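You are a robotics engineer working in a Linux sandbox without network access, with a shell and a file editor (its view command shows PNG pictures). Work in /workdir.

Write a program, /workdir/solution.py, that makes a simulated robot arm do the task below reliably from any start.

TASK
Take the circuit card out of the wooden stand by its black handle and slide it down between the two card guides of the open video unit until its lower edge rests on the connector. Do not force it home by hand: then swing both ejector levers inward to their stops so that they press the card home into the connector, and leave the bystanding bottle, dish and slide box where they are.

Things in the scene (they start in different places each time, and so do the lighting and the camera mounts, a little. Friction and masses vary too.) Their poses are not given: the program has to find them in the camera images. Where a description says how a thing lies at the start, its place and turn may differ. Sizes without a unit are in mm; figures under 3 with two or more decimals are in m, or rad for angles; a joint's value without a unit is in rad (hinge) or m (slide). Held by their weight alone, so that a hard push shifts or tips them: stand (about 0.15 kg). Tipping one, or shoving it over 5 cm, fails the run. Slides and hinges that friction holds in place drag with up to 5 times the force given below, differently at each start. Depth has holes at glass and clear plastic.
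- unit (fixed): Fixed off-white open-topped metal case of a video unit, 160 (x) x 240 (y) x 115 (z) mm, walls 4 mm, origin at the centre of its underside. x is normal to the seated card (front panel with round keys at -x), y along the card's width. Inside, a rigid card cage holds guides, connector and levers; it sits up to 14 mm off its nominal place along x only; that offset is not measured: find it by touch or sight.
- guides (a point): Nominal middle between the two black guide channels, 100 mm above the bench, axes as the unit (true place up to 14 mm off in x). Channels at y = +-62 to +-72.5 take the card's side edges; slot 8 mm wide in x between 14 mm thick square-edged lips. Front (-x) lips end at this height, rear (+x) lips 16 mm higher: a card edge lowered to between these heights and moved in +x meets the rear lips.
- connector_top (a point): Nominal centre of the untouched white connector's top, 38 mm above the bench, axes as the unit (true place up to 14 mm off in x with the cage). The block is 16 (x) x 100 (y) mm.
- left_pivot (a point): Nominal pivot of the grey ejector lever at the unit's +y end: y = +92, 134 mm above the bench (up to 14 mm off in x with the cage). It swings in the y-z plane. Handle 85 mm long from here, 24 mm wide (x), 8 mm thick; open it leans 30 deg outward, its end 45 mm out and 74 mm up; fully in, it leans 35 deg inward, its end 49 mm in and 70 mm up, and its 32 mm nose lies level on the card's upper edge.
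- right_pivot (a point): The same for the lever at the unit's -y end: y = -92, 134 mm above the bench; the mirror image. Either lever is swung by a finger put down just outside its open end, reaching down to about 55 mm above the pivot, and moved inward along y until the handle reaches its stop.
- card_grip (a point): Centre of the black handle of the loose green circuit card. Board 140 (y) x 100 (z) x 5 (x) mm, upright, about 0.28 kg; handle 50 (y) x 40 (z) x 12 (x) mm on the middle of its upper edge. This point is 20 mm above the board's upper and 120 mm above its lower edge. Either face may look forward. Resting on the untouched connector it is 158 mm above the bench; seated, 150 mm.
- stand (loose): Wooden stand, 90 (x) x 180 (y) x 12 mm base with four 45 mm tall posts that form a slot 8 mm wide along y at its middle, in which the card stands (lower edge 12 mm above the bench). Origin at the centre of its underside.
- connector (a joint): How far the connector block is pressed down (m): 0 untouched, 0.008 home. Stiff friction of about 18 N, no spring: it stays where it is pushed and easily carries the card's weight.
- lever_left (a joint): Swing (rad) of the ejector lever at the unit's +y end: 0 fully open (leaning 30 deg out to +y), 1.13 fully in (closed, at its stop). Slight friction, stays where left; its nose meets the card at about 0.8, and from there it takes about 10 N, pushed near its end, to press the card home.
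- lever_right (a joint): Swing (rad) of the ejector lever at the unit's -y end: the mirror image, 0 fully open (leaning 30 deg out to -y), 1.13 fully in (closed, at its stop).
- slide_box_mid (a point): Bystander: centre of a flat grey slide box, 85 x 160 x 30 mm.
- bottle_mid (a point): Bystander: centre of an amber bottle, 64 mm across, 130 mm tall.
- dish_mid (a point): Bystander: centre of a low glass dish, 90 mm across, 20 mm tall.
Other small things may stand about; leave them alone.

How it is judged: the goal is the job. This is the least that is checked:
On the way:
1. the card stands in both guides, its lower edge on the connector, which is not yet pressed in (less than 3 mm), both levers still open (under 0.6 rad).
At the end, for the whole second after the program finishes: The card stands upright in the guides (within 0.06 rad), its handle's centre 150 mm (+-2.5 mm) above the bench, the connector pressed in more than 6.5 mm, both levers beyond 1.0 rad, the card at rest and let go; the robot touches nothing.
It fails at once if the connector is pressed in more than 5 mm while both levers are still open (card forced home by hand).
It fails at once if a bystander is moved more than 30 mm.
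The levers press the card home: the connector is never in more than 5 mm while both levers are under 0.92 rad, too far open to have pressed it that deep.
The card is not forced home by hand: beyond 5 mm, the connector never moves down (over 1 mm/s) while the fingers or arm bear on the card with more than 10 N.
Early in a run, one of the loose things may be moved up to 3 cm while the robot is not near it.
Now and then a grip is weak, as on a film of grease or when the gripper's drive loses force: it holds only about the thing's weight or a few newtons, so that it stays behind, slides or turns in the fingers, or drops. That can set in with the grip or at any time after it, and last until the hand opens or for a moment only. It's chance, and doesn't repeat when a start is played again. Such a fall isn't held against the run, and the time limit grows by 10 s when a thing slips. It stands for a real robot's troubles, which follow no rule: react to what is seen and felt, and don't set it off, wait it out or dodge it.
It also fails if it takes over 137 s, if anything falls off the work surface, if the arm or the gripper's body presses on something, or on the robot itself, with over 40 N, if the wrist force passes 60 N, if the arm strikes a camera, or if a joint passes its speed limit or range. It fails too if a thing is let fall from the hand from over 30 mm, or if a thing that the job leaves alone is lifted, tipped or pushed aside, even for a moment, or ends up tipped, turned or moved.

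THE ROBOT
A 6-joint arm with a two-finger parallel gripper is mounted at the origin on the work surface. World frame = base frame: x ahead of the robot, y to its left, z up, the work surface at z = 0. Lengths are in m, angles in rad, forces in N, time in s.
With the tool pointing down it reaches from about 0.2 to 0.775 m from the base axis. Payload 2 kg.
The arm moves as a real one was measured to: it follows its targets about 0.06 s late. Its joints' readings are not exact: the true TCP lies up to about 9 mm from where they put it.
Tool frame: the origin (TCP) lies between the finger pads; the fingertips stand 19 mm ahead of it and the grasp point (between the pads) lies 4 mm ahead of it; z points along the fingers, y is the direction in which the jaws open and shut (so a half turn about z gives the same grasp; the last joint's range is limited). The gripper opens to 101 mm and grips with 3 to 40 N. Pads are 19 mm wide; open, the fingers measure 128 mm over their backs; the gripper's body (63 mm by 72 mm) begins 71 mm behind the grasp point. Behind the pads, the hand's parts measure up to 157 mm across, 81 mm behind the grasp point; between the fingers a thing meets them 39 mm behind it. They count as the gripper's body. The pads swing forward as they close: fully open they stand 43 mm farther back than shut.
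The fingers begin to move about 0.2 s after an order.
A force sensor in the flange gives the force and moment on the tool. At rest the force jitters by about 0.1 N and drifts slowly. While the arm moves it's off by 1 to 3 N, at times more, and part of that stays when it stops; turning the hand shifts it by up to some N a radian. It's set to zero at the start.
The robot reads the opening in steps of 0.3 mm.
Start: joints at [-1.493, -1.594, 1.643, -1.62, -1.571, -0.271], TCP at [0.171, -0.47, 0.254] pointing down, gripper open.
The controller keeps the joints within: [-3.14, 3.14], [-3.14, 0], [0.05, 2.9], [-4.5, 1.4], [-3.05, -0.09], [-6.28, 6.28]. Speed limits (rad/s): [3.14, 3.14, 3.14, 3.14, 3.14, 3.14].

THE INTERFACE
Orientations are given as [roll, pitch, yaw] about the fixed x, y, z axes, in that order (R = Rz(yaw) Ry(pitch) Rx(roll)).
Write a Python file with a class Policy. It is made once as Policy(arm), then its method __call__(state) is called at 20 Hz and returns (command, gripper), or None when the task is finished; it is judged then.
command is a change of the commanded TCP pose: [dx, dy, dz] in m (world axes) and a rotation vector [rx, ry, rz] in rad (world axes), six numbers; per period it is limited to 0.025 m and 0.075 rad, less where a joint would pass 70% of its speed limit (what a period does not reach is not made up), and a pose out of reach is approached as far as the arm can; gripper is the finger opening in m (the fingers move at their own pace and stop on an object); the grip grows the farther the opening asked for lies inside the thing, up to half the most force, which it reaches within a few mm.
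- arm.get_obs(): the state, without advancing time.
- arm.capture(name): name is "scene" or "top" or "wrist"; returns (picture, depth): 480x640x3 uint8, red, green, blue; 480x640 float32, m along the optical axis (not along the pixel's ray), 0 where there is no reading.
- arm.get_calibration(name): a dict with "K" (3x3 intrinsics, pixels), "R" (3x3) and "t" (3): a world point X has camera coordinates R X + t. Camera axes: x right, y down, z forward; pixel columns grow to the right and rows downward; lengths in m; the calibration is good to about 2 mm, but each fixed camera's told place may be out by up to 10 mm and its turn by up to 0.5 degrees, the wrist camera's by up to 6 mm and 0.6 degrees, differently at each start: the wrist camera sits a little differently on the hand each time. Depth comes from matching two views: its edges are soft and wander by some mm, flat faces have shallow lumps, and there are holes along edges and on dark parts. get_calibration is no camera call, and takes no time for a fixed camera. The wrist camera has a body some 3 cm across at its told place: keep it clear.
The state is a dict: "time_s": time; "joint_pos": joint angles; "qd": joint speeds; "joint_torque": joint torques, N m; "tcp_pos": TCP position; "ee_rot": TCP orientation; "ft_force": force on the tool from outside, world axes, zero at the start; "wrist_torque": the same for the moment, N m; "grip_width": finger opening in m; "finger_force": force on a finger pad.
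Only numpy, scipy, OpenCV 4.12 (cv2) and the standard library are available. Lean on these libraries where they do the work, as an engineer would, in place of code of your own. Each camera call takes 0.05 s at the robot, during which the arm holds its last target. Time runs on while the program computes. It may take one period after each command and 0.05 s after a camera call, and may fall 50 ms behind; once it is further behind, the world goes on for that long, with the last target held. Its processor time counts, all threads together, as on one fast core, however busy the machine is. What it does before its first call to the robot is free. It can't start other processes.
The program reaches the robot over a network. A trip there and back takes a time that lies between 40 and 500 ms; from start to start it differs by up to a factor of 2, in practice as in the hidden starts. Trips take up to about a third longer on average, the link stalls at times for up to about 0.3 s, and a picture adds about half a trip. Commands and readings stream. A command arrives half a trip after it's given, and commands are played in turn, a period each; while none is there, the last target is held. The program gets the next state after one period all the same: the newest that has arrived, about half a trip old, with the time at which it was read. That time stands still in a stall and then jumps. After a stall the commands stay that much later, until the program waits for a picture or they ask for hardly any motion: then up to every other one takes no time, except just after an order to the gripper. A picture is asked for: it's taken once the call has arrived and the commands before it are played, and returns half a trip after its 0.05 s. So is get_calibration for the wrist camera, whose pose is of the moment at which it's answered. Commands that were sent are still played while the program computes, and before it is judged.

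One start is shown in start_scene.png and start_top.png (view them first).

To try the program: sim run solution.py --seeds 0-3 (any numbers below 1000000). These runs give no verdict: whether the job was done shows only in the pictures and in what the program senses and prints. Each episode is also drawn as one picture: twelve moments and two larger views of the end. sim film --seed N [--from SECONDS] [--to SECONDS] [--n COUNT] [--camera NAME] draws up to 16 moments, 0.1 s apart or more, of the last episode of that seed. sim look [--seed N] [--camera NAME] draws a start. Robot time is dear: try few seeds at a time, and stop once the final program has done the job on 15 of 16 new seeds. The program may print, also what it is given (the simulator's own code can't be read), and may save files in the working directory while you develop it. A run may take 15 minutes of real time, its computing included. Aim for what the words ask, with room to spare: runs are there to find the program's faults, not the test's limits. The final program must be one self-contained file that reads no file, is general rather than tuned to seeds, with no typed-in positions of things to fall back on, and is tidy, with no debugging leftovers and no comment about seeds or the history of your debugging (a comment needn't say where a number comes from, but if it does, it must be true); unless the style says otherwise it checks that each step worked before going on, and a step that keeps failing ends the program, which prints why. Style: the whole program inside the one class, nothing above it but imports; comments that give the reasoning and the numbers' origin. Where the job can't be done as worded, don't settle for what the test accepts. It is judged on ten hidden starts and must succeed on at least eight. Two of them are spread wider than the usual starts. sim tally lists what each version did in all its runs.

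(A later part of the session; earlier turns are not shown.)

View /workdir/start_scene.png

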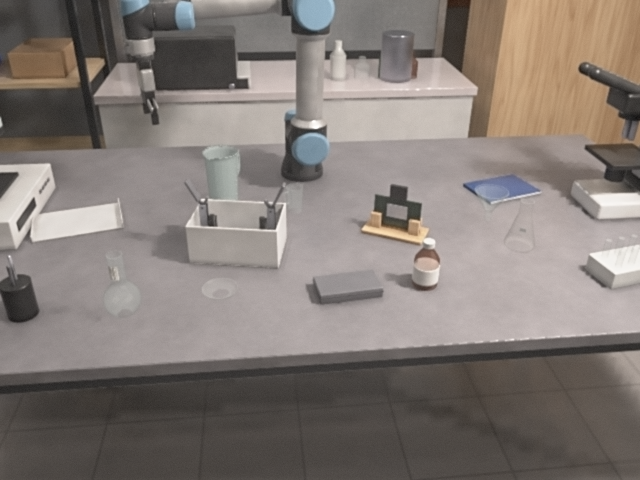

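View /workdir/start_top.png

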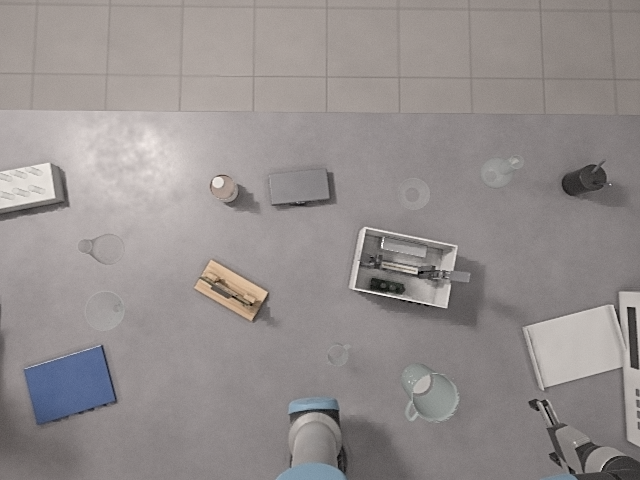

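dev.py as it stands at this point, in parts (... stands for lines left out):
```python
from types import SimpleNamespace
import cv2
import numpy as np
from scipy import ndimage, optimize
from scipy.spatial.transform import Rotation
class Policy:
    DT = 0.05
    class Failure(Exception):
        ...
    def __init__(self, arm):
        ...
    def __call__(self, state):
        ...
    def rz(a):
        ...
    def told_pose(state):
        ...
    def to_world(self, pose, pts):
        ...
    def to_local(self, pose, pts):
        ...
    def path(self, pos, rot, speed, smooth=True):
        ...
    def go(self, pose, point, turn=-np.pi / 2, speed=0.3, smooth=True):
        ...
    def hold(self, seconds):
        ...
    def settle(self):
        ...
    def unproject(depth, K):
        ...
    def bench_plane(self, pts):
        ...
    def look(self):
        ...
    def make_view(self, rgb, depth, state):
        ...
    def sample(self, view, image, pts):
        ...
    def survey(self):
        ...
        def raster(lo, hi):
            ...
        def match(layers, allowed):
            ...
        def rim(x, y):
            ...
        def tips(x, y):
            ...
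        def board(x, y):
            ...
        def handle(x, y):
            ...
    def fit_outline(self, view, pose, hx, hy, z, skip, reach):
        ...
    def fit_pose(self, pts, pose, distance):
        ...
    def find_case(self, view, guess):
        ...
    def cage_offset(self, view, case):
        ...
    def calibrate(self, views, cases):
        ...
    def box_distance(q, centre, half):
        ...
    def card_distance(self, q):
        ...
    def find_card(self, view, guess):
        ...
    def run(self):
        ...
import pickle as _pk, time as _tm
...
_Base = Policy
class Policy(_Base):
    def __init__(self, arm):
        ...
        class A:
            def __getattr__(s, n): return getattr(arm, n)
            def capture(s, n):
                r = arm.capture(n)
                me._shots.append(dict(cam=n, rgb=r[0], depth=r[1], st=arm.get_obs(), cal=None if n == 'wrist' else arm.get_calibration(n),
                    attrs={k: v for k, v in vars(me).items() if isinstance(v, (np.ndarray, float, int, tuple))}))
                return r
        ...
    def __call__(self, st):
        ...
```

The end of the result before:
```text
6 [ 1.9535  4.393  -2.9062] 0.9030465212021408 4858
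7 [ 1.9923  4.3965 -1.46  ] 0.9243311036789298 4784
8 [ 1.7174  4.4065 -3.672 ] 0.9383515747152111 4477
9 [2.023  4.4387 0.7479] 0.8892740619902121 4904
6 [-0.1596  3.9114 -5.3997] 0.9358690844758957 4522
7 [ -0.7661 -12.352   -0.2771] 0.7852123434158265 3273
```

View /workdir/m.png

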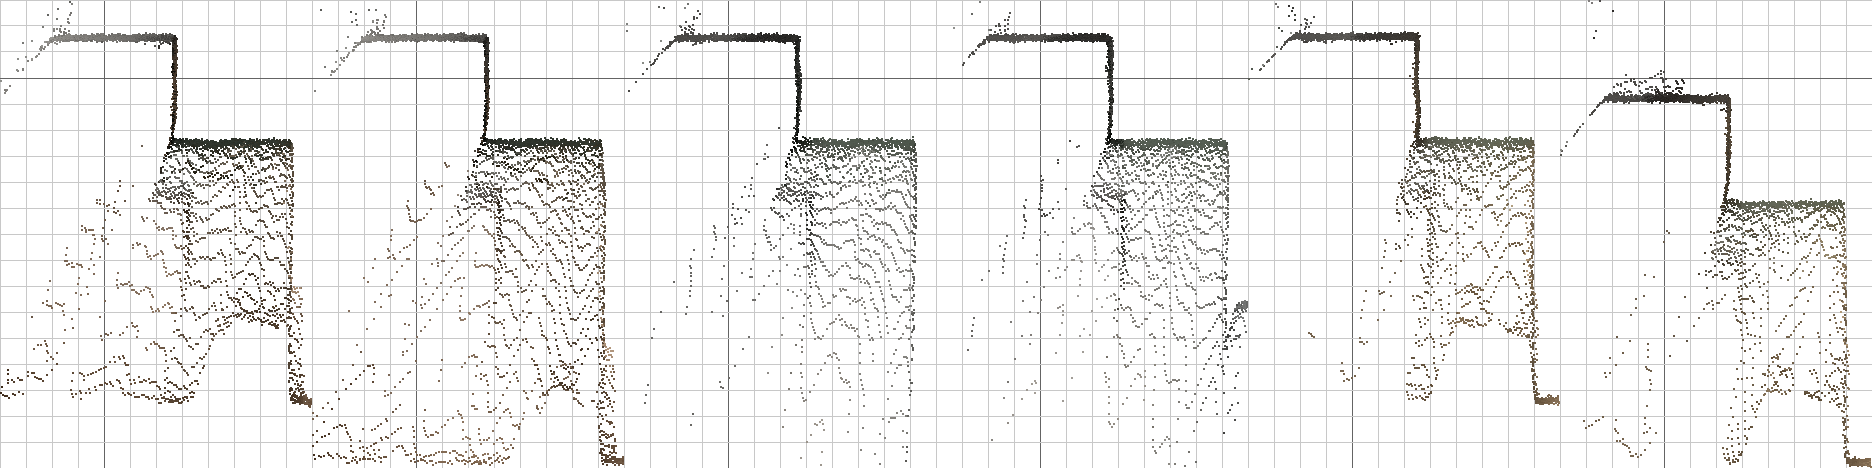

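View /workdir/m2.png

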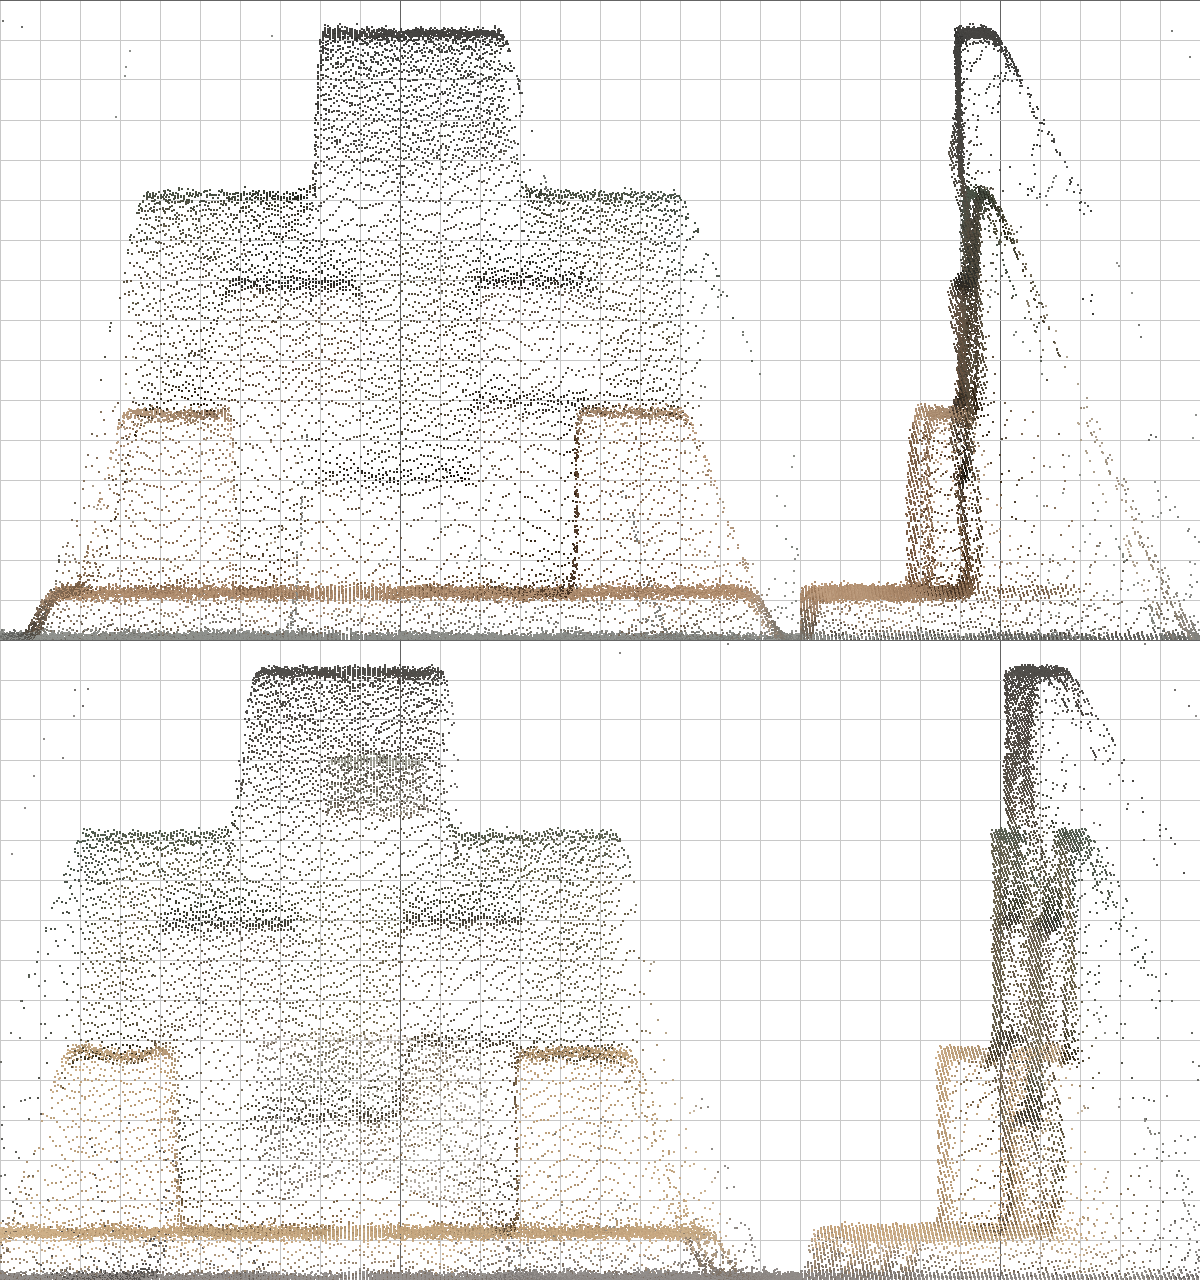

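```bash
cd /workdir; cat > v2.py <<'E'
from types import SimpleNamespace

import cv2
import numpy as np
from scipy import ndimage, optimize
from scipy.spatial.transform import RigidTransform, Rotation


class Policy:
    DT = 0.05
    OPEN, AJAR, SHUT = 0.101, 0.04, 0.0
    TIP = 0.019
    EDGE = 0.120
    CONNECTOR = 0.038
    PIVOT_Y, PIVOT_Z = 0.092, 0.134
    DOWN = RigidTransform.from_rotation(Rotation.from_euler("xyz", [np.pi, 0, np.pi / 2]))

    class Failure(Exception):
        pass

    class Slipped(Exception):
        pass

    def __init__(self, arm):
        self.arm = arm
        self.grip = self.OPEN
        self.tilt, self.rise = Rotation.identity(), 0.0
        self.steps = self.run()
        self.pos = None

    def __call__(self, state):
        self.state = state
        if self.pos is None:
            self.pos, self.rot = np.array(state["tcp_pos"]), Rotation.from_euler("xyz", state["ee_rot"])
        try:
            return next(self.steps), self.grip
        except StopIteration:
            print("done")
        except self.Failure as why:
            print("stopped:", why)
        return None

    @staticmethod
    def frame(x=0.0, y=0.0, z=0.0, yaw=0.0):
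        return RigidTransform.from_components([x, y, z], Rotation.from_euler("z", yaw))

    @staticmethod
    def nudge(v):
        return RigidTransform.from_components(v[:3], Rotation.from_rotvec(v[3:]))

    def levelled(self, pos, rot):
        return RigidTransform.from_components(pos - [0, 0, self.rise], self.tilt * rot)

    def target(self):
        return self.levelled(self.pos, self.rot)

    # motion
    def command(self, pos, rot):
        step = np.r_[pos - self.pos, (rot * self.rot.inv()).as_rotvec()]
        self.pos, self.rot = pos, rot
        return step

    def glide(self, shift, turn, speed):
        pos, rot = self.pos, self.rot
        dist, angle = np.linalg.norm(shift), np.linalg.norm(turn)
        time = max(1.5 * dist / speed, 1.5 * angle / 1.4, np.sqrt(6 * dist / 1.0), np.sqrt(6 * angle / 4), self.DT)
        for u in np.linspace(0, 1, int(np.ceil(time / self.DT)) + 1)[1:]:
            u = u * u * (3 - 2 * u)
            yield self.command(pos + u * np.array(shift), Rotation.from_rotvec(u * np.array(turn)) * rot)

    def move(self, tool, speed=0.35):
        turn = (self.tilt.inv() * tool.rotation * self.rot.inv()).as_rotvec()
        yield from self.glide(tool.translation + [0, 0, self.rise] - self.pos, turn, speed)

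    def hover(self, place, y, z, speed=0.35):
        yield from self.move(place * self.frame(0, y, z) * self.DOWN, speed)

    def lift_to(self, z, speed=0.3):
        yield from self.glide([0, 0, z + self.rise - self.pos[2]], np.zeros(3), speed)

    def hold(self, seconds):
        for _ in range(round(seconds / self.DT)):
            yield np.zeros(6)

    def settle(self):
        yield from self.hold(0.15)
        self.arm.get_calibration("wrist")
        self.state = self.arm.get_obs()

    def fingers(self, opening):
        self.grip = opening
        last = np.inf
        yield from self.hold(0.4)
        for _ in range(8):
            yield from self.settle()
            width = self.state["grip_width"]
            if abs(width - opening) < 0.001 or (opening < width and self.state["finger_force"] > 10) or abs(width - last) < 1e-4:
                return
            last = width

    def push(self, direction, travel, force, stiffness, speed):
        start, rot = self.pos, self.rot
        origin, tare = np.array(self.state["tcp_pos"]), self.zero
        sent, mark, since = 0.0, 0.0, self.state["time_s"]
        while True:
            done = (self.state["tcp_pos"] - origin) @ direction
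            load = np.linalg.norm(self.state["ft_force"] - tare)
            limit = min(travel, done + force / stiffness)
            if load < force:
                sent = max(sent, min(limit, sent + speed * self.DT))
            if done > mark + 0.0002:
                mark, since = done, self.state["time_s"]
            if self.state["time_s"] - since > 1.0 or load > force:
                break
            yield self.command(start + sent * direction, rot)
        yield from self.settle()

    # vision
    @staticmethod
    def unproject(depth, K):
        v, u = np.nonzero(depth > 0)
        d = depth[v, u]
        return np.c_[(u - K[0, 2]) / K[0, 0] * d, (v - K[1, 2]) / K[1, 1] * d, d]

    def bench_plane(self, pts):
        near = pts[::16]
        near = near[np.abs(near[:, 2]) < 0.035]
        A = np.c_[near[:, :2], np.ones(len(near))]
        k = np.array([0, 0, np.median(near[:, 2])])
        for tol in (0.015, 0.008, 0.005, 0.003, 0.003):
            on = np.abs(A @ k - near[:, 2]) < tol
            k = np.linalg.lstsq(A[on], near[on, 2], rcond=None)[0]
        return k

    def look(self):
        yield from self.hold(0.2)
        rgb, depth = self.arm.capture("wrist")
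        self.state = self.arm.get_obs()
        return self.make_view(rgb, depth, self.state)

    def make_view(self, rgb, depth, state):
        pos, rot = np.array(state["tcp_pos"]), Rotation.from_euler("xyz", state["ee_rot"])
        in_tool = self.eye.apply(self.unproject(depth, self.K))
        k = self.bench_plane(rot.apply(in_tool) + pos)
        self.tilt = Rotation.align_vectors([[0, 0, 1]], [[-k[0], -k[1], 1]])[0]
        self.rise = k @ [pos[0], pos[1], 1]
        tool = self.levelled(pos, rot)
        return SimpleNamespace(grey=rgb.mean(2, dtype=np.float32), in_tool=in_tool, pts=tool.apply(in_tool), tool=tool)

    def sample(self, view, pts):
        cam = (view.tool * self.eye).inv().apply(pts) @ self.K.T
        return ndimage.map_coordinates(view.grey, [cam[:, 1] / cam[:, 2], cam[:, 0] / cam[:, 2]], order=1, mode="nearest")

    def overhead(self):
        _, depth = self.arm.capture("top")
        cal = self.arm.get_calibration("top")
        pts = (self.unproject(depth, cal["K"]) - cal["t"]) @ cal["R"]
        radius = np.hypot(pts[:, 0], pts[:, 1])
        pts = pts[(radius > 0.15) & (radius < 0.95) & (pts[:, 0] > 0)]
        pts[:, 2] -= np.c_[pts[:, :2], np.ones(len(pts))] @ self.bench_plane(pts)
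        return pts

    def match(self, pts, layers, avoid=None):
        cell = 0.005
        wx, wy = np.mgrid[0:201, -200:201] * cell
        gx, gy = np.mgrid[-32:33, -32:33] * cell
        maps = []
        for lo, hi, _ in layers:
            i, j = np.rint(pts[(pts[:, 2] > lo) & (pts[:, 2] < hi), :2] / cell).astype(int).T
            grid = np.zeros(wx.shape, np.float32)
            grid[i, j + 200] = 1
            maps.append(cv2.dilate(grid, np.ones((3, 3))))
        allowed = np.hypot(wx, wy) < 0.8
        if avoid is not None:
            allowed &= np.hypot(wx - avoid[0], wy - avoid[1]) > 0.12
        found = []
        for yaw in np.radians(np.arange(-90, 90, 5)):
            x, y = np.abs(gx * np.cos(yaw) + gy * np.sin(yaw)), np.abs(gy * np.cos(yaw) - gx * np.sin(yaw))
            score = sum(cv2.filter2D(grid, -1, np.float32(sum(w * m / m.sum() for w, m in layer[2](x, y))))
                        for grid, layer in zip(maps, layers))
            at = np.where(allowed, score, -np.inf).argmax()
            found.append((score.flat[at], wx.flat[at], wy.flat[at], yaw))
        score, x, y, yaw = max(found)
        print("match", np.array(max(found)))
        return score, self.frame(x, y, 0, yaw)

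    def spot_unit(self, pts):
        def rim(x, y):
            d = np.maximum(x - 0.078, y - 0.118)
            return [(1, np.abs(d) < 0.005), (-0.5, (d > 0.02) & (d < 0.035)), (-0.5, (d < -0.025) & (x > 0.04))]

        def levers(x, y):
            return [(0.5, (x < 0.015) & (np.abs(y - 0.118) < 0.012))]

        score, unit = self.match(pts, [(0.065, 0.13, rim), (0.16, 0.23, levers)])
        return unit if score > 0.6 else None

    def spot_card(self, pts, unit):
        def board(x, y):
            d = np.maximum(x - 0.003, y - 0.07)
            return [(1, d < 0), (-2, (d > 0.02) & (d < 0.035))]

        def handle(x, y):
            return [(0.5, (x < 0.006) & (y < 0.025))]

        score, card = self.match(pts, [(0.075, 0.17, board), (0.125, 0.17, handle)], unit.translation)
        return card if score > 0.8 else None

    def fit(self, pts, pose, distance, free, scales=(0.008, 0.002)):
        local = pose.inv().apply(pts[::max(1, len(pts) // 1000)])
        basis = np.diag([1, 1, 1, 10, 10, 10])[free] * 1e-3

        def misfit(v):
            v = v @ basis
            return 1e3 * distance(Rotation.from_rotvec(v[3:]).apply(local - v[:3], inverse=True))

        v = np.zeros(len(free))
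        for scale in scales:
            result = optimize.least_squares(misfit, v, loss="cauchy", f_scale=1e3 * scale, ftol=1e-4)
            v = result.x
        return pose * self.nudge(v @ basis), np.mean(np.abs(result.fun) < 1.5)

    def fit_outline(self, view, pose, hx, hy, z, skip, reach):
        edges = [(s * hx, y, z, s, 0, 0) for s in (1, -1) for y in np.arange(0.008 - hy, hy - 0.007, 0.006)]
        edges += [(x, s * hy, z, 0, s, 0) for s in (1, -1) for x in np.arange(0.004 - hx, hx - 0.003, 0.004) if abs(x) >= skip]
        pts, normals = np.hsplit(np.array(edges), 2)
        steps = np.arange(-reach, reach, 1e-4)
        probes = (pts[:, None] + normals[:, None] * steps[:, None]).reshape(-1, 3)
        A = np.c_[normals[:, :2], np.cross(pts, normals)[:, 2], np.abs(normals[:, :2])]
        for _ in range(2):
            profiles = self.sample(view, pose.apply(probes)).reshape(len(pts), -1)
            off = 1e3 * steps[ndimage.gaussian_filter1d(profiles, 6, axis=1, order=1).argmin(1)]
            result = optimize.least_squares(lambda v: A @ v - off, np.zeros(5), loss="cauchy", f_scale=0.3)
            dx, dy, dyaw = 1e-3 * result.x[:3]
            pose = pose * self.frame(dx, dy, 0, dyaw)
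        agree = np.abs(result.fun) < 0.7
        print("outline", pose.translation, pose.rotation.as_rotvec()[2], np.array([agree[normals[:, i] == s].mean() for i in (0, 1) for s in (1, -1)]), result.x[3:])
        return pose, np.mean(agree)

    def find_case(self, view, guess):
        x, y, z = guess.inv().apply(view.pts).T
        near = (np.abs(x) < 0.115) & (np.abs(y) < 0.15) & (np.abs(z - 0.105) < 0.012)
        rough, _ = self.fit(view.pts[near], guess, lambda q: (np.abs(q[:, :2]) - [0.078, 0.118]).max(1), [0, 1, 5])
        case, agree = self.fit_outline(view, rough, 0.08, 0.12, 0.115, 0.035, 0.004)
        return case

    def find_cage(self, view, case):
        x, y, z = case.inv().apply(view.pts).T
        levers = (np.abs(x) < 0.035) & (np.abs(np.abs(y) - 0.11) < 0.03) & (np.abs(z - 0.18) < 0.015)
        rough = np.percentile(x[levers], [5, 95]).mean()
        block, agree = self.fit_outline(view, case * self.frame(rough), 0.008, 0.05, self.CONNECTOR, 0, 0.003)
        offset = case.inv().apply(block.translation)[0]
        lips = [np.percentile(z[(np.abs(x - offset - s * 0.012) < 0.004) & (np.abs(np.abs(y) - 0.068) < 0.004) & (z < 0.13)], 80) for s in (1, -1)]
        print("cage", rough, offset, lips)
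        return offset, lips[0] - lips[1]

    def calibrate(self, views, cases):
        axis = sum(view.tool.rotation.inv().apply([0, 0, -1]) for view in views)
        straighten = Rotation.align_vectors([[0, 0, 1]], [axis])[0]
        centre = straighten.apply(np.mean([(view.tool.inv() * case).apply([0, 0, 0.115]) for view, case in zip(views, cases)], 0))
        fix = RigidTransform.from_components([-centre[0], -centre[1], 0], straighten)
        hand = fix.apply(np.vstack([view.in_tool[view.in_tool[:, 2] < 0] for view in views]))
        x, y, z = hand.T
        left, right = (np.median(hand[(np.abs(s * y - 0.055) < 0.012) & (z < -0.07) & (np.abs(x - 0.011) < 0.003)], 0) for s in (1, -1))
        yaw = np.arctan2(left[0] - right[0], left[1] - right[1])
        tip = np.percentile(z[(np.abs(np.abs(y) - 0.056) < 0.004) & (np.abs(x - 0.010) < 0.0015) & (z > -0.05) & (z < -0.01)], 98)
        print("eye", np.degrees(straighten.as_rotvec()), centre, np.degrees(yaw), left, right, tip)
        self.eye = self.frame(0, 0, self.TIP - 0.043 - tip, yaw) * fix * self.eye

    @staticmethod
    def box_distance(q, centre, half):
        d = np.abs(q - centre) - half
        return np.linalg.norm(np.maximum(d, 0), axis=-1) + np.minimum(d.max(-1), 0)

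    def card_distance(self, q):
        return np.minimum(self.box_distance(q, [0, 0, 0], [0.006, 0.025, 0.02]), self.box_distance(q, [0, 0, -0.07], [0.0025, 0.07, 0.05]))

    def outline_distance(self, q):
        return np.minimum(self.box_distance(q[:, 1:], [0, -0.05], [0.025, 0.07]), self.box_distance(q[:, 1:], [0, -0.07], [0.07, 0.05]))

    def find_card(self, view, guess):
        x, y, z = guess.inv().apply(view.pts).T
        near = (np.abs(x) < 0.06) & (np.abs(y) < 0.12) & (z > 0.095) & (z < 0.16) & (view.in_tool[:, 2] > 0.0)
        top = near & (z > 0.14)
        if top.sum() < 100:
            return None
        card, agree = self.fit(view.pts[near], guess * self.frame(np.median(x[top]), np.median(y[top]), 0.132), self.card_distance, [0, 1, 5])
        print("card", card.translation, card.rotation.as_rotvec(), agree)
        return card

    def check_hold(self):
        view = yield from self.look()
        if self.state["grip_width"] < 0.008:
            raise self.Slipped("the card left the fingers")
        x, y, z = self.held.inv().apply(view.in_tool).T
        pts = view.in_tool[(np.abs(x) < 0.003) & (np.abs(y) < 0.09) & (z < 0.03) & (z > -0.09)]
        fits = [self.fit(pts, self.held * self.frame(z=-drop), self.outline_distance, [1, 2, 3], (0.003, 0.001)) for drop in (0, 0.012, 0.024)]
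        held, agree = max(fits, key=lambda f: f[1])
        moved = (self.held.inv() * held).apply([0, 0, -self.EDGE]) + [0, 0, self.EDGE]
        print("hold %.1f" % self.state["time_s"], moved, np.array([f[1] for f in fits]), self.state["grip_width"], round(self.state["finger_force"], 1))
        self.held = held
        return moved

    def inspect(self):
        self.grip = self.OPEN
        yield from self.hover(self.cage, -0.04, 0.27)
        view = yield from self.look()
        x, y, z = self.cage.inv().apply(view.pts).T
        middle = (np.abs(x) < 0.008) & (view.in_tool[:, 2] > 0)
        top = middle & (np.abs(y) < 0.02) & (z > 0.16)
        height = np.percentile(z[top], 70) - 0.02 if top.sum() > 50 else np.nan
        swings = []
        for side in (1, -1):
            out, up = side * y - self.PIVOT_Y, z - self.PIVOT_Z
            radius = np.hypot(out, up)
            on = middle & (radius > 0.05) & (radius < 0.075) & (up > 0.035) & (np.abs(out) < 0.05)
            lean = np.arctan2(-out[on], up[on])
            swings.append(np.radians(30) + np.median(lean + np.sign(lean) * np.arcsin(0.004 / radius[on])) if on.sum() > 20 else np.nan)
        print("inspect", height, np.array(swings))
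        return height, swings

    # job
    def measure_unit(self, guess):
        yield from self.lift_to(0.30)
        yield from self.move(guess * self.frame(z=0.30, yaw=np.pi) * self.DOWN)
        views = [(yield from self.look())]
        yield from self.glide(np.zeros(3), -np.pi * self.rot.apply([0, 0, 1]), 1)
        views.append((yield from self.look()))
        cases = [self.find_case(view, guess) for view in views]
        offset, step = np.mean([self.find_cage(view, case) for view, case in zip(views, cases)], 0)
        self.calibrate(views, cases)
        yield from self.hover(cases[1], 0, 0.235)
        self.cage = self.find_case((yield from self.look()), cases[1]) * self.frame(offset)
        self.rear = np.sign(step)

    def pick(self, guess):
        self.grip = self.OPEN
        yield from self.hover(guess, 0, 0.24)
        for height in (0.18, None):
            card = self.find_card((yield from self.look()), guess)
            if card is None:
                raise self.Failure("no card")
            guess = card * self.frame(z=-0.132)
            if height:
                yield from self.hover(guess, 0, height)
        self.stand = guess
        self.grip = self.AJAR
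        yield from self.hold(0.3)
        yield from self.hover(card, 0, 0.003, 0.1)
        self.held = self.target().inv() * card
        yield from self.fingers(self.SHUT)
        yield from self.lift_to(0.135 + 0.02, 0.06)
        moved = yield from self.check_hold()
        if moved[2] < -0.003:
            yield from self.lift_to(0.135 - moved[2] + 0.001, 0.03)
            raise self.Slipped("the card slid in the fingers as it was lifted")

    def carry(self, x, y, z, speed):
        yield from self.move(self.cage * self.frame(self.rear * x, y, z + self.EDGE) * self.held.inv(), speed)

    def insert(self):
        yield from self.lift_to(0.365)
        yield from self.carry(-0.0025, 0, 0.24, 0.35)
        yield from self.carry(-0.0025, 0, 0.2, 0.2)
        yield from self.check_hold()
        self.zero = self.state["ft_force"]
        x, y = 0.0003, 0
        yield from self.carry(-0.0025, y, 0.112, 0.12)
        yield from self.carry(x, y, 0.103, 0.04)
        yield from self.carry(x, y, 0.0975, 0.015)
        yield from self.check_hold()
        print("entry", self.state["ft_force"] - self.zero)
        yield from self.carry(0, y, 0.047, 0.06)
        yield from self.check_hold()
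        print("low", self.state["ft_force"] - self.zero)
        self.zero = self.state["ft_force"]
        for z in self.CONNECTOR + np.arange(0.001, -0.0025, -0.0005):
            yield from self.carry(0, y, z, 0.02)
            yield from self.settle()
            if self.state["ft_force"][2] - self.zero[2] > 2.5:
                break
        print("touch", z, self.state["ft_force"] - self.zero)
        yield from self.fingers(self.AJAR)
        yield from self.lift_to(0.25)

    def swing(self, side, force):
        self.grip = self.SHUT
        height = self.PIVOT_Z + 0.06 + self.TIP
        inward = self.cage.rotation.apply([0, -side, 0])
        yield from self.hover(self.cage, side * 0.16, 0.26)
        yield from self.hover(self.cage, side * 0.16, height, 0.12)
        yield from self.settle()
        self.zero = self.state["ft_force"]
        yield from self.hover(self.cage, side * 0.095, height, 0.07)
        yield from self.settle()
        print("half", self.state["time_s"], self.cage.rotation.inv().apply(self.state["ft_force"] - self.zero))
        yield from self.push(inward, 0.038, force, 9000, 0.015)
        print("stop", self.state["time_s"], self.cage.inv().apply(self.state["tcp_pos"]), self.cage.inv().apply(self.pos), self.cage.rotation.inv().apply(self.state["ft_force"] - self.zero))
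        yield from self.glide(-0.012 * inward, np.zeros(3), 0.05)
        yield from self.lift_to(0.26)

    def run(self):
        cal = self.arm.get_calibration("wrist")
        self.K = cal["K"]
        self.eye = self.target().inv() * RigidTransform.from_components(cal["t"], Rotation.from_matrix(cal["R"])).inv()
        pts = self.overhead()
        unit = self.spot_unit(pts)
        self.stand = self.spot_card(pts, unit)
        yield from self.measure_unit(unit)
        yield from self.lift_to(0.26)
        for attempt in range(3):
            try:
                yield from self.pick(self.stand)
                yield from self.insert()
                break
            except self.Slipped as why:
                print("SLIP", self.state["time_s"], why)
                yield from self.fingers(self.AJAR)
                yield from self.lift_to(max(self.pos[2], 0.26))
                if "left" in str(why) and self.pos[2] > 0.3:
                    yield from self.look()
                    yield from self.move(self.frame(0.17, -0.47, 0.35) * self.DOWN)
                    self.overhead()
                    return
        yield from self.inspect()
        for side in (-1, 1):
            yield from self.swing(side, 30)
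        yield from self.inspect()
E
sed -i 's/isinstance(v, (np.ndarray, float, int, tuple))/isinstance(v, (np.ndarray, float, int, tuple, Rotation, RigidTransform))/' wrap.txt
cat v2.py wrap.txt > dev.py; time sim run dev.py --seeds 1-4
```

```text
seed 1: stopped at 54.06 s: the program stopped with an error, or used up its computing time (54.06 s, 0.72 s of it while the program computed)
  peaks (forces smoothed over 0.04 s; joint_speed as a share of its limit): {'wrist_N': 31.68, 'joint_speed': 0.44}
  printed:
    Traceback (most recent call last):
      File "/workdir/dev.py", line 454, in __call__
        _pk.dump(dict(log=self._log, shots=self._shots), open(f, 'wb'))
        ~~~~~~~~^^^^^^^^^^^^^^^^^^^^^^^^^^^^^^^^^^^^^^^^^^^^^^^^^^^^^^^
    TypeError: no default __reduce__ due to non-trivial __cinit__
    match [ 1.1659  0.49   -0.26    0.2618]
    match [1.5    0.565  0.265  0.0873]
    outline [ 0.5085 -0.267   0.    ] 0.2688079241997529 [1. 1. 1. 1.] [0.305  0.1851]
    outline [ 0.5033 -0.2738  0.    ] 0.2685289695876336 [1. 1. 1. 1.] [0.3838 0.2164]
    outline [ 0.4958 -0.2709  0.    ] 0.2719513809547601 [1. 1. 1. 1.] [ 0.0907 -0.55  ]
    cage -0.013560936180950956 -0.013282667826383765 [np.float64(0.11628938039312413), np.float64(0.10057981194696812)]
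    outline [ 0.4904 -0.2777  0.    ] 0.26878308117796873 [1. 1. 1. 1.] [ 0.0959 -0.3325]
    cage -0.012991625501251712 -0.01345927951187953 [np.float64(0.11685108078198699), np.float64(0.10004836104664162)]
    eye [-0.1774  0.1867  0.    ] [-0.0026 -0.0034  0.1779] 0.08127573467435988 [ 0.0104  0.0544 -0.0837] [ 0.0102 -0.0545 -0.0836] -0.02943763404184219
    outline [ 0.5062 -0.2707  0.    ] 0.26781426813113346 [1. 1. 1. 1.] [0.326  0.0978]
    card [0.5766 0.2521 0.132 ] [0.     0.     0.2171] 0.8349514563106796
    card [0.5774 0.2521 0.132 ] [0.     0.     0.2432] 0.9079754601226994
    hold 17.0 [-0.     -0.0008 -0.    ] [0.794 0.794 0.794] 0.011479999999999999 17.5
    hold 21.7 [-0.     -0.0002  0.    ] [0.7836 0.7836 0.7836] 0.011479999999999999 17.5
    hold 24.5 [-0.      0.0004 -0.    ] [0.6996 0.6996 0.6996] 0.011479999999999999 17.6
    entry [ 0.07    0.0664 -0.5043]
    hold 26.5 [0.     0.0002 0.0001] [0.6374 0.6374 0.6374] 0.011479999999999999 17.6
    low [ 0.5252 -0.0371 -0.694 ]
    touch 0.0385 [-0.6415  0.812   3.3765]
    inspect 0.15830474238445108 [   nan 0.0256]
    half 34.8167 [ 0.5353 -2.2612 -1.5464]
    stop 41.4667 [-0.0005 -0.0657  0.2156] [ 0.     -0.0622  0.2147] [  2.2494 -28.9423  -6.5151]
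    half 46.525 [-0.5279  2.4507  0.3594]
    stop 51.45 [0.0002 0.0653 0.214 ] [0.     0.0619 0.2147] [-3.7822 30.1118 11.0273]
    inspect 0.1506095305849204 [1.1238 1.108 ]
    done
    /workdir/d/r16722391382.pkl end 53.4583 shots [0.6, 3.8, 7.8, 9.3, 12.6, 13.9, 17.0, 21.7, 24.5, 26.5, 31.1, 53.9]
seed 2: stopped at 55.79 s: the program stopped with an error, or used up its computing time (55.79 s, 1.16 s of it while the program computed)
  peaks (forces smoothed over 0.04 s; joint_speed as a share of its limit): {'wrist_N': 32.05, 'joint_speed': 0.44}
  printed:
    Traceback (most recent call last):
      File "/workdir/dev.py", line 454, in __call__
        _pk.dump(dict(log=self._log, shots=self._shots), open(f, 'wb'))
        ~~~~~~~~^^^^^^^^^^^^^^^^^^^^^^^^^^^^^^^^^^^^^^^^^^^^^^^^^^^^^^^
    TypeError: no default __reduce__ due to non-trivial __cinit__
    match [ 1.2863  0.5     0.21   -0.2618]
    match [ 1.5     0.595  -0.155  -0.2618]
    outline [0.495 0.215 0.   ] -0.250930216090886 [1. 1. 1. 1.] [ 0.0323 -0.1839]
    outline [0.4959 0.2051 0.    ] -0.2508827617288572 [1. 1. 1. 1.] [ 0.117  -0.0044]
    outline [0.4993 0.2141 0.    ] -0.24952277461320577 [1. 1. 1. 1.] [ 0.0692 -0.3837]
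    cage 0.003990807855652024 0.004394688884058973 [np.float64(0.1158000656456679), np.float64(0.09978752664796936)]
    outline [0.5001 0.2043 0.    ] -0.25222598901322374 [1. 1. 1. 1.] [0.2485 0.0097]
    cage 0.004398453029117072 0.00427431368842468 [np.float64(0.11584029189186726), np.float64(0.10028577298197826)]
    eye [0.2876 0.0249 0.    ] [-0.0046  0.0017  0.1786] -0.22392816298839682 [ 0.01    0.0544 -0.0824] [ 0.0104 -0.0545 -0.0826] -0.02906710873900104
    outline [0.4961 0.2101 0.    ] -0.24697386183194056 [1. 1. 1. 1.] [ 0.0489 -0.2481]
    card [ 0.589  -0.1575  0.132 ] [ 0.      0.     -0.3693] 0.8606471816283925
    card [ 0.5893 -0.1584  0.132 ] [ 0.      0.     -0.3651] 0.8972332015810277
    hold 18.3 [-0.     -0.0009 -0.0004] [0.7553 0.7553 0.7553] 0.011479999999999999 17.4
    hold 22.4 [ 0.      0.0001 -0.    ] [0.7594 0.7594 0.7594] 0.011479999999999999 17.6
    hold 25.3 [0.     0.0003 0.    ] [0.672 0.672 0.672] 0.011479999999999999 17.6
    entry [-0.1623 -0.857  -0.2813]
    hold 27.4 [-0.      0.0005 -0.    ] [0.6057 0.6057 0.6057] 0.011479999999999999 17.6
    low [-0.1125 -0.7538 -0.8682]
    touch 0.0375 [-0.7125  0.7501  5.5605]
    inspect 0.15797014255462485 [   nan 0.0081]
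    half 36.9417 [ 1.3834 -2.9924 -1.3398]
    stop 43.075 [ 0.0002 -0.0663  0.2139] [ 0.     -0.0627  0.2142] [ -3.4543 -30.9137   3.3334]
    half 48.225 [1.7601 5.1485 0.6041]
    stop 53.1917 [-0.0004  0.0659  0.2147] [-0.      0.0622  0.2142] [ 3.2327 31.8123 -5.7575]
    inspect 0.15025130795395208 [1.1349 1.114 ]
    done
    /workdir/d/r16727382638.pkl end 55.1917 shots [0.6, 5.5, 9.6, 11.0, 13.7, 15.1, 18.3, 22.4, 25.3, 27.4, 33.1, 55.7]
seed 3: stopped at 59.14 s: the program stopped with an error, or used up its computing time (59.14 s, 0.79 s of it while the program computed)
  peaks (forces smoothed over 0.04 s; joint_speed as a share of its limit): {'wrist_N': 28.38, 'joint_speed': 0.44}
  printed:
    Traceback (most recent call last):
      File "/workdir/dev.py", line 454, in __call__
        _pk.dump(dict(log=self._log, shots=self._shots), open(f, 'wb'))
        ~~~~~~~~^^^^^^^^^^^^^^^^^^^^^^^^^^^^^^^^^^^^^^^^^^^^^^^^^^^^^^^
    TypeError: no default __reduce__ due to non-trivial __cinit__
    match [ 1.116   0.545  -0.245   0.0873]
    match [ 1.4783  0.58    0.105  -0.4363]
    outline [ 0.5518 -0.2386  0.    ] 0.04535626172283399 [1. 1. 1. 1.] [-0.3494 -0.7086]
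    outline [ 0.553  -0.2365  0.    ] 0.04643280643960489 [1. 1. 1. 1.] [-0.2438 -0.7612]
    outline [ 0.5411 -0.239   0.    ] 0.04607332475202997 [1. 1. 1. 1.] [ 0.1664 -0.6624]
    cage -0.011167891905159658 -0.010679472276605928 [np.float64(0.11571236165398366), np.float64(0.10032781674190289)]
    outline [ 0.5422 -0.2369  0.    ] 0.044416140103019836 [1. 1. 1. 1.] [ 0.1791 -0.6324]
    cage -0.010118899507034373 -0.010781080329045123 [np.float64(0.1161087611331417), np.float64(0.09969830160808724)]
    eye [-0.2836  0.2021  0.    ] [0.001  0.0007 0.1743] -0.05679012824952962 [ 0.0099  0.0546 -0.0852] [ 0.01   -0.0543 -0.0852] -0.03093208471402311
    outline [ 0.5528 -0.2378  0.    ] 0.04685640829922519 [1. 1. 1. 1.] [-0.3379 -0.8222]
    card [0.5844 0.1139 0.132 ] [ 0.      0.     -0.3839] 0.7526652452025586
    card [0.5847 0.1143 0.132 ] [ 0.      0.     -0.3846] 0.8468720821661998
    hold 17.1 [ 0.     -0.0011 -0.0012] [0.7451 0.7451 0.7451] 0.011479999999999999 17.6
    hold 21.0 [ 0.     -0.0001  0.    ] [0.7395 0.7395 0.7395] 0.011479999999999999 17.6
    hold 23.8 [-0.      0.0004  0.    ] [0.6759 0.6759 0.6759] 0.011479999999999999 17.5
    entry [ 0.5888  0.31   -0.3848]
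    hold 25.9 [0.     0.0002 0.    ] [0.6    0.5992 0.5992] 0.011479999999999999 17.6
    low [ 0.2501  0.3103 -0.4467]
    touch 0.037 [-0.1222  0.9804  6.259 ]
    inspect 0.15719868536544532 [   nan 0.0056]
    half 36.3083 [ 0.4366 -3.8157 -0.5228]
    stop 44.0917 [-0.0004 -0.0644  0.2173] [ 0.     -0.0607  0.2167] [  2.183  -28.4287  -6.3134]
    half 49.1833 [ 0.7891  1.6837 -0.7282]
    stop 56.3667 [0.0001 0.0643 0.2163] [0.     0.0609 0.2167] [-2.8844 26.0659  5.623 ]
    inspect 0.14952773270151593 [1.1443 1.1329]
    done
    /workdir/d/r16731718037.pkl end 58.4167 shots [0.6, 4.2, 8.3, 9.8, 12.4, 13.8, 17.1, 21.0, 23.8, 25.9, 32.4, 59.0]
seed 4: stopped at 62.27 s: the program stopped with an error, or used up its computing time (62.27 s, 0.67 s of it while the program computed)
  peaks (forces smoothed over 0.04 s; joint_speed as a share of its limit): {'wrist_N': 31.73, 'joint_speed': 0.44}
  printed:
    Traceback (most recent call last):
      File "/workdir/dev.py", line 454, in __call__
        _pk.dump(dict(log=self._log, shots=self._shots), open(f, 'wb'))
        ~~~~~~~~^^^^^^^^^^^^^^^^^^^^^^^^^^^^^^^^^^^^^^^^^^^^^^^^^^^^^^^
    TypeError: no default __reduce__ due to non-trivial __cinit__
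    match [ 1.3019  0.53    0.245  -0.2618]
    match [ 1.5     0.515  -0.265   0.0873]
    outline [0.5364 0.2434 0.    ] -0.2497779342458257 [1. 1. 1. 1.] [0.7937 0.8741]
    outline [0.5377 0.242  0.    ] -0.2500454479942106 [1.     0.7368 1.     1.    ] [0.7747 0.828 ]
    outline [0.5374 0.2427 0.    ] -0.24487877396849522 [0.8667 1.     1.     0.6667] [0.2335 0.137 ]
    cage 0.0007577884798849188 0.0011478579006386491 [np.float64(0.11728929396021658), np.float64(0.10111482966677576)]
    outline [0.5386 0.2419 0.    ] -0.24576707992767727 [1. 1. 1. 1.] [0.2805 0.0662]
    cage 0.001633778127081902 0.0008965124523583334 [np.float64(0.11711202800266138), np.float64(0.10109624344179835)]
    eye [-0.1901  0.2202  0.    ] [-0.0005  0.0008  0.1863] 0.25327821469547956 [ 0.0106  0.0537 -0.0783] [ 0.0101 -0.0537 -0.0785] -0.023116519282243612
    outline [0.5376 0.2425 0.    ] -0.255096955640549 [1.     0.7105 1.     0.5   ] [0.7602 1.0353]
    card [ 0.5251 -0.2685  0.132 ] [ 0.      0.     -0.0206] 0.8327338129496403
    card [ 0.5257 -0.2689  0.132 ] [ 0.      0.     -0.0193] 0.8491582491582491
    hold 20.4 [-0.     -0.0018  0.0009] [0.749 0.749 0.749] 0.011479999999999999 17.4
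    hold 25.1 [ 0.     -0.0003  0.0001] [0.7542 0.7542 0.7542] 0.011479999999999999 17.4
    hold 28.1 [ 0.      0.0003 -0.0001] [0.683 0.683 0.683] 0.011479999999999999 17.4
    entry [ 0.2186 -0.1221 -0.1752]
    hold 30.2 [ 0.      0.0007 -0.0001] [0.6176 0.6176 0.6176] 0.011479999999999999 17.4
    low [ 0.147  -0.2711 -0.6248]
    touch 0.039 [-0.3935  1.0584  5.05  ]
    inspect 0.1592380433074729 [   nan 0.0507]
    half 39.0083 [ 0.1313 -5.1324  1.0546]
    stop 47.4083 [ 0.0002 -0.0676  0.2118] [ 0.     -0.0638  0.2124] [ -3.61   -32.0068   1.2856]
    half 52.725 [1.3222 4.4251 0.115 ]
    stop 59.375 [-0.0005  0.0677  0.2128] [0.     0.064  0.2124] [ 3.6501 31.5558 -6.1425]
    inspect 0.15136211801654992 [1.1109 1.1213]
    done
    /workdir/d/r16738338043.pkl end 61.4083 shots [0.8, 6.0, 10.3, 11.9, 15.4, 17.0, 20.4, 25.1, 28.1, 30.2, 34.9, 62.1]
seed 1 drawn, picture: /workdir/pics/film_10_1.png
seed 2 drawn, picture: /workdir/pics/film_10_2.png
seed 3 drawn, picture: /workdir/pics/film_10_3.png
seed 4 drawn, picture: /workdir/pics/film_10_4.png
4 run

real	2m4.129s
user	0m0.055s
sys	0m0.004s
```

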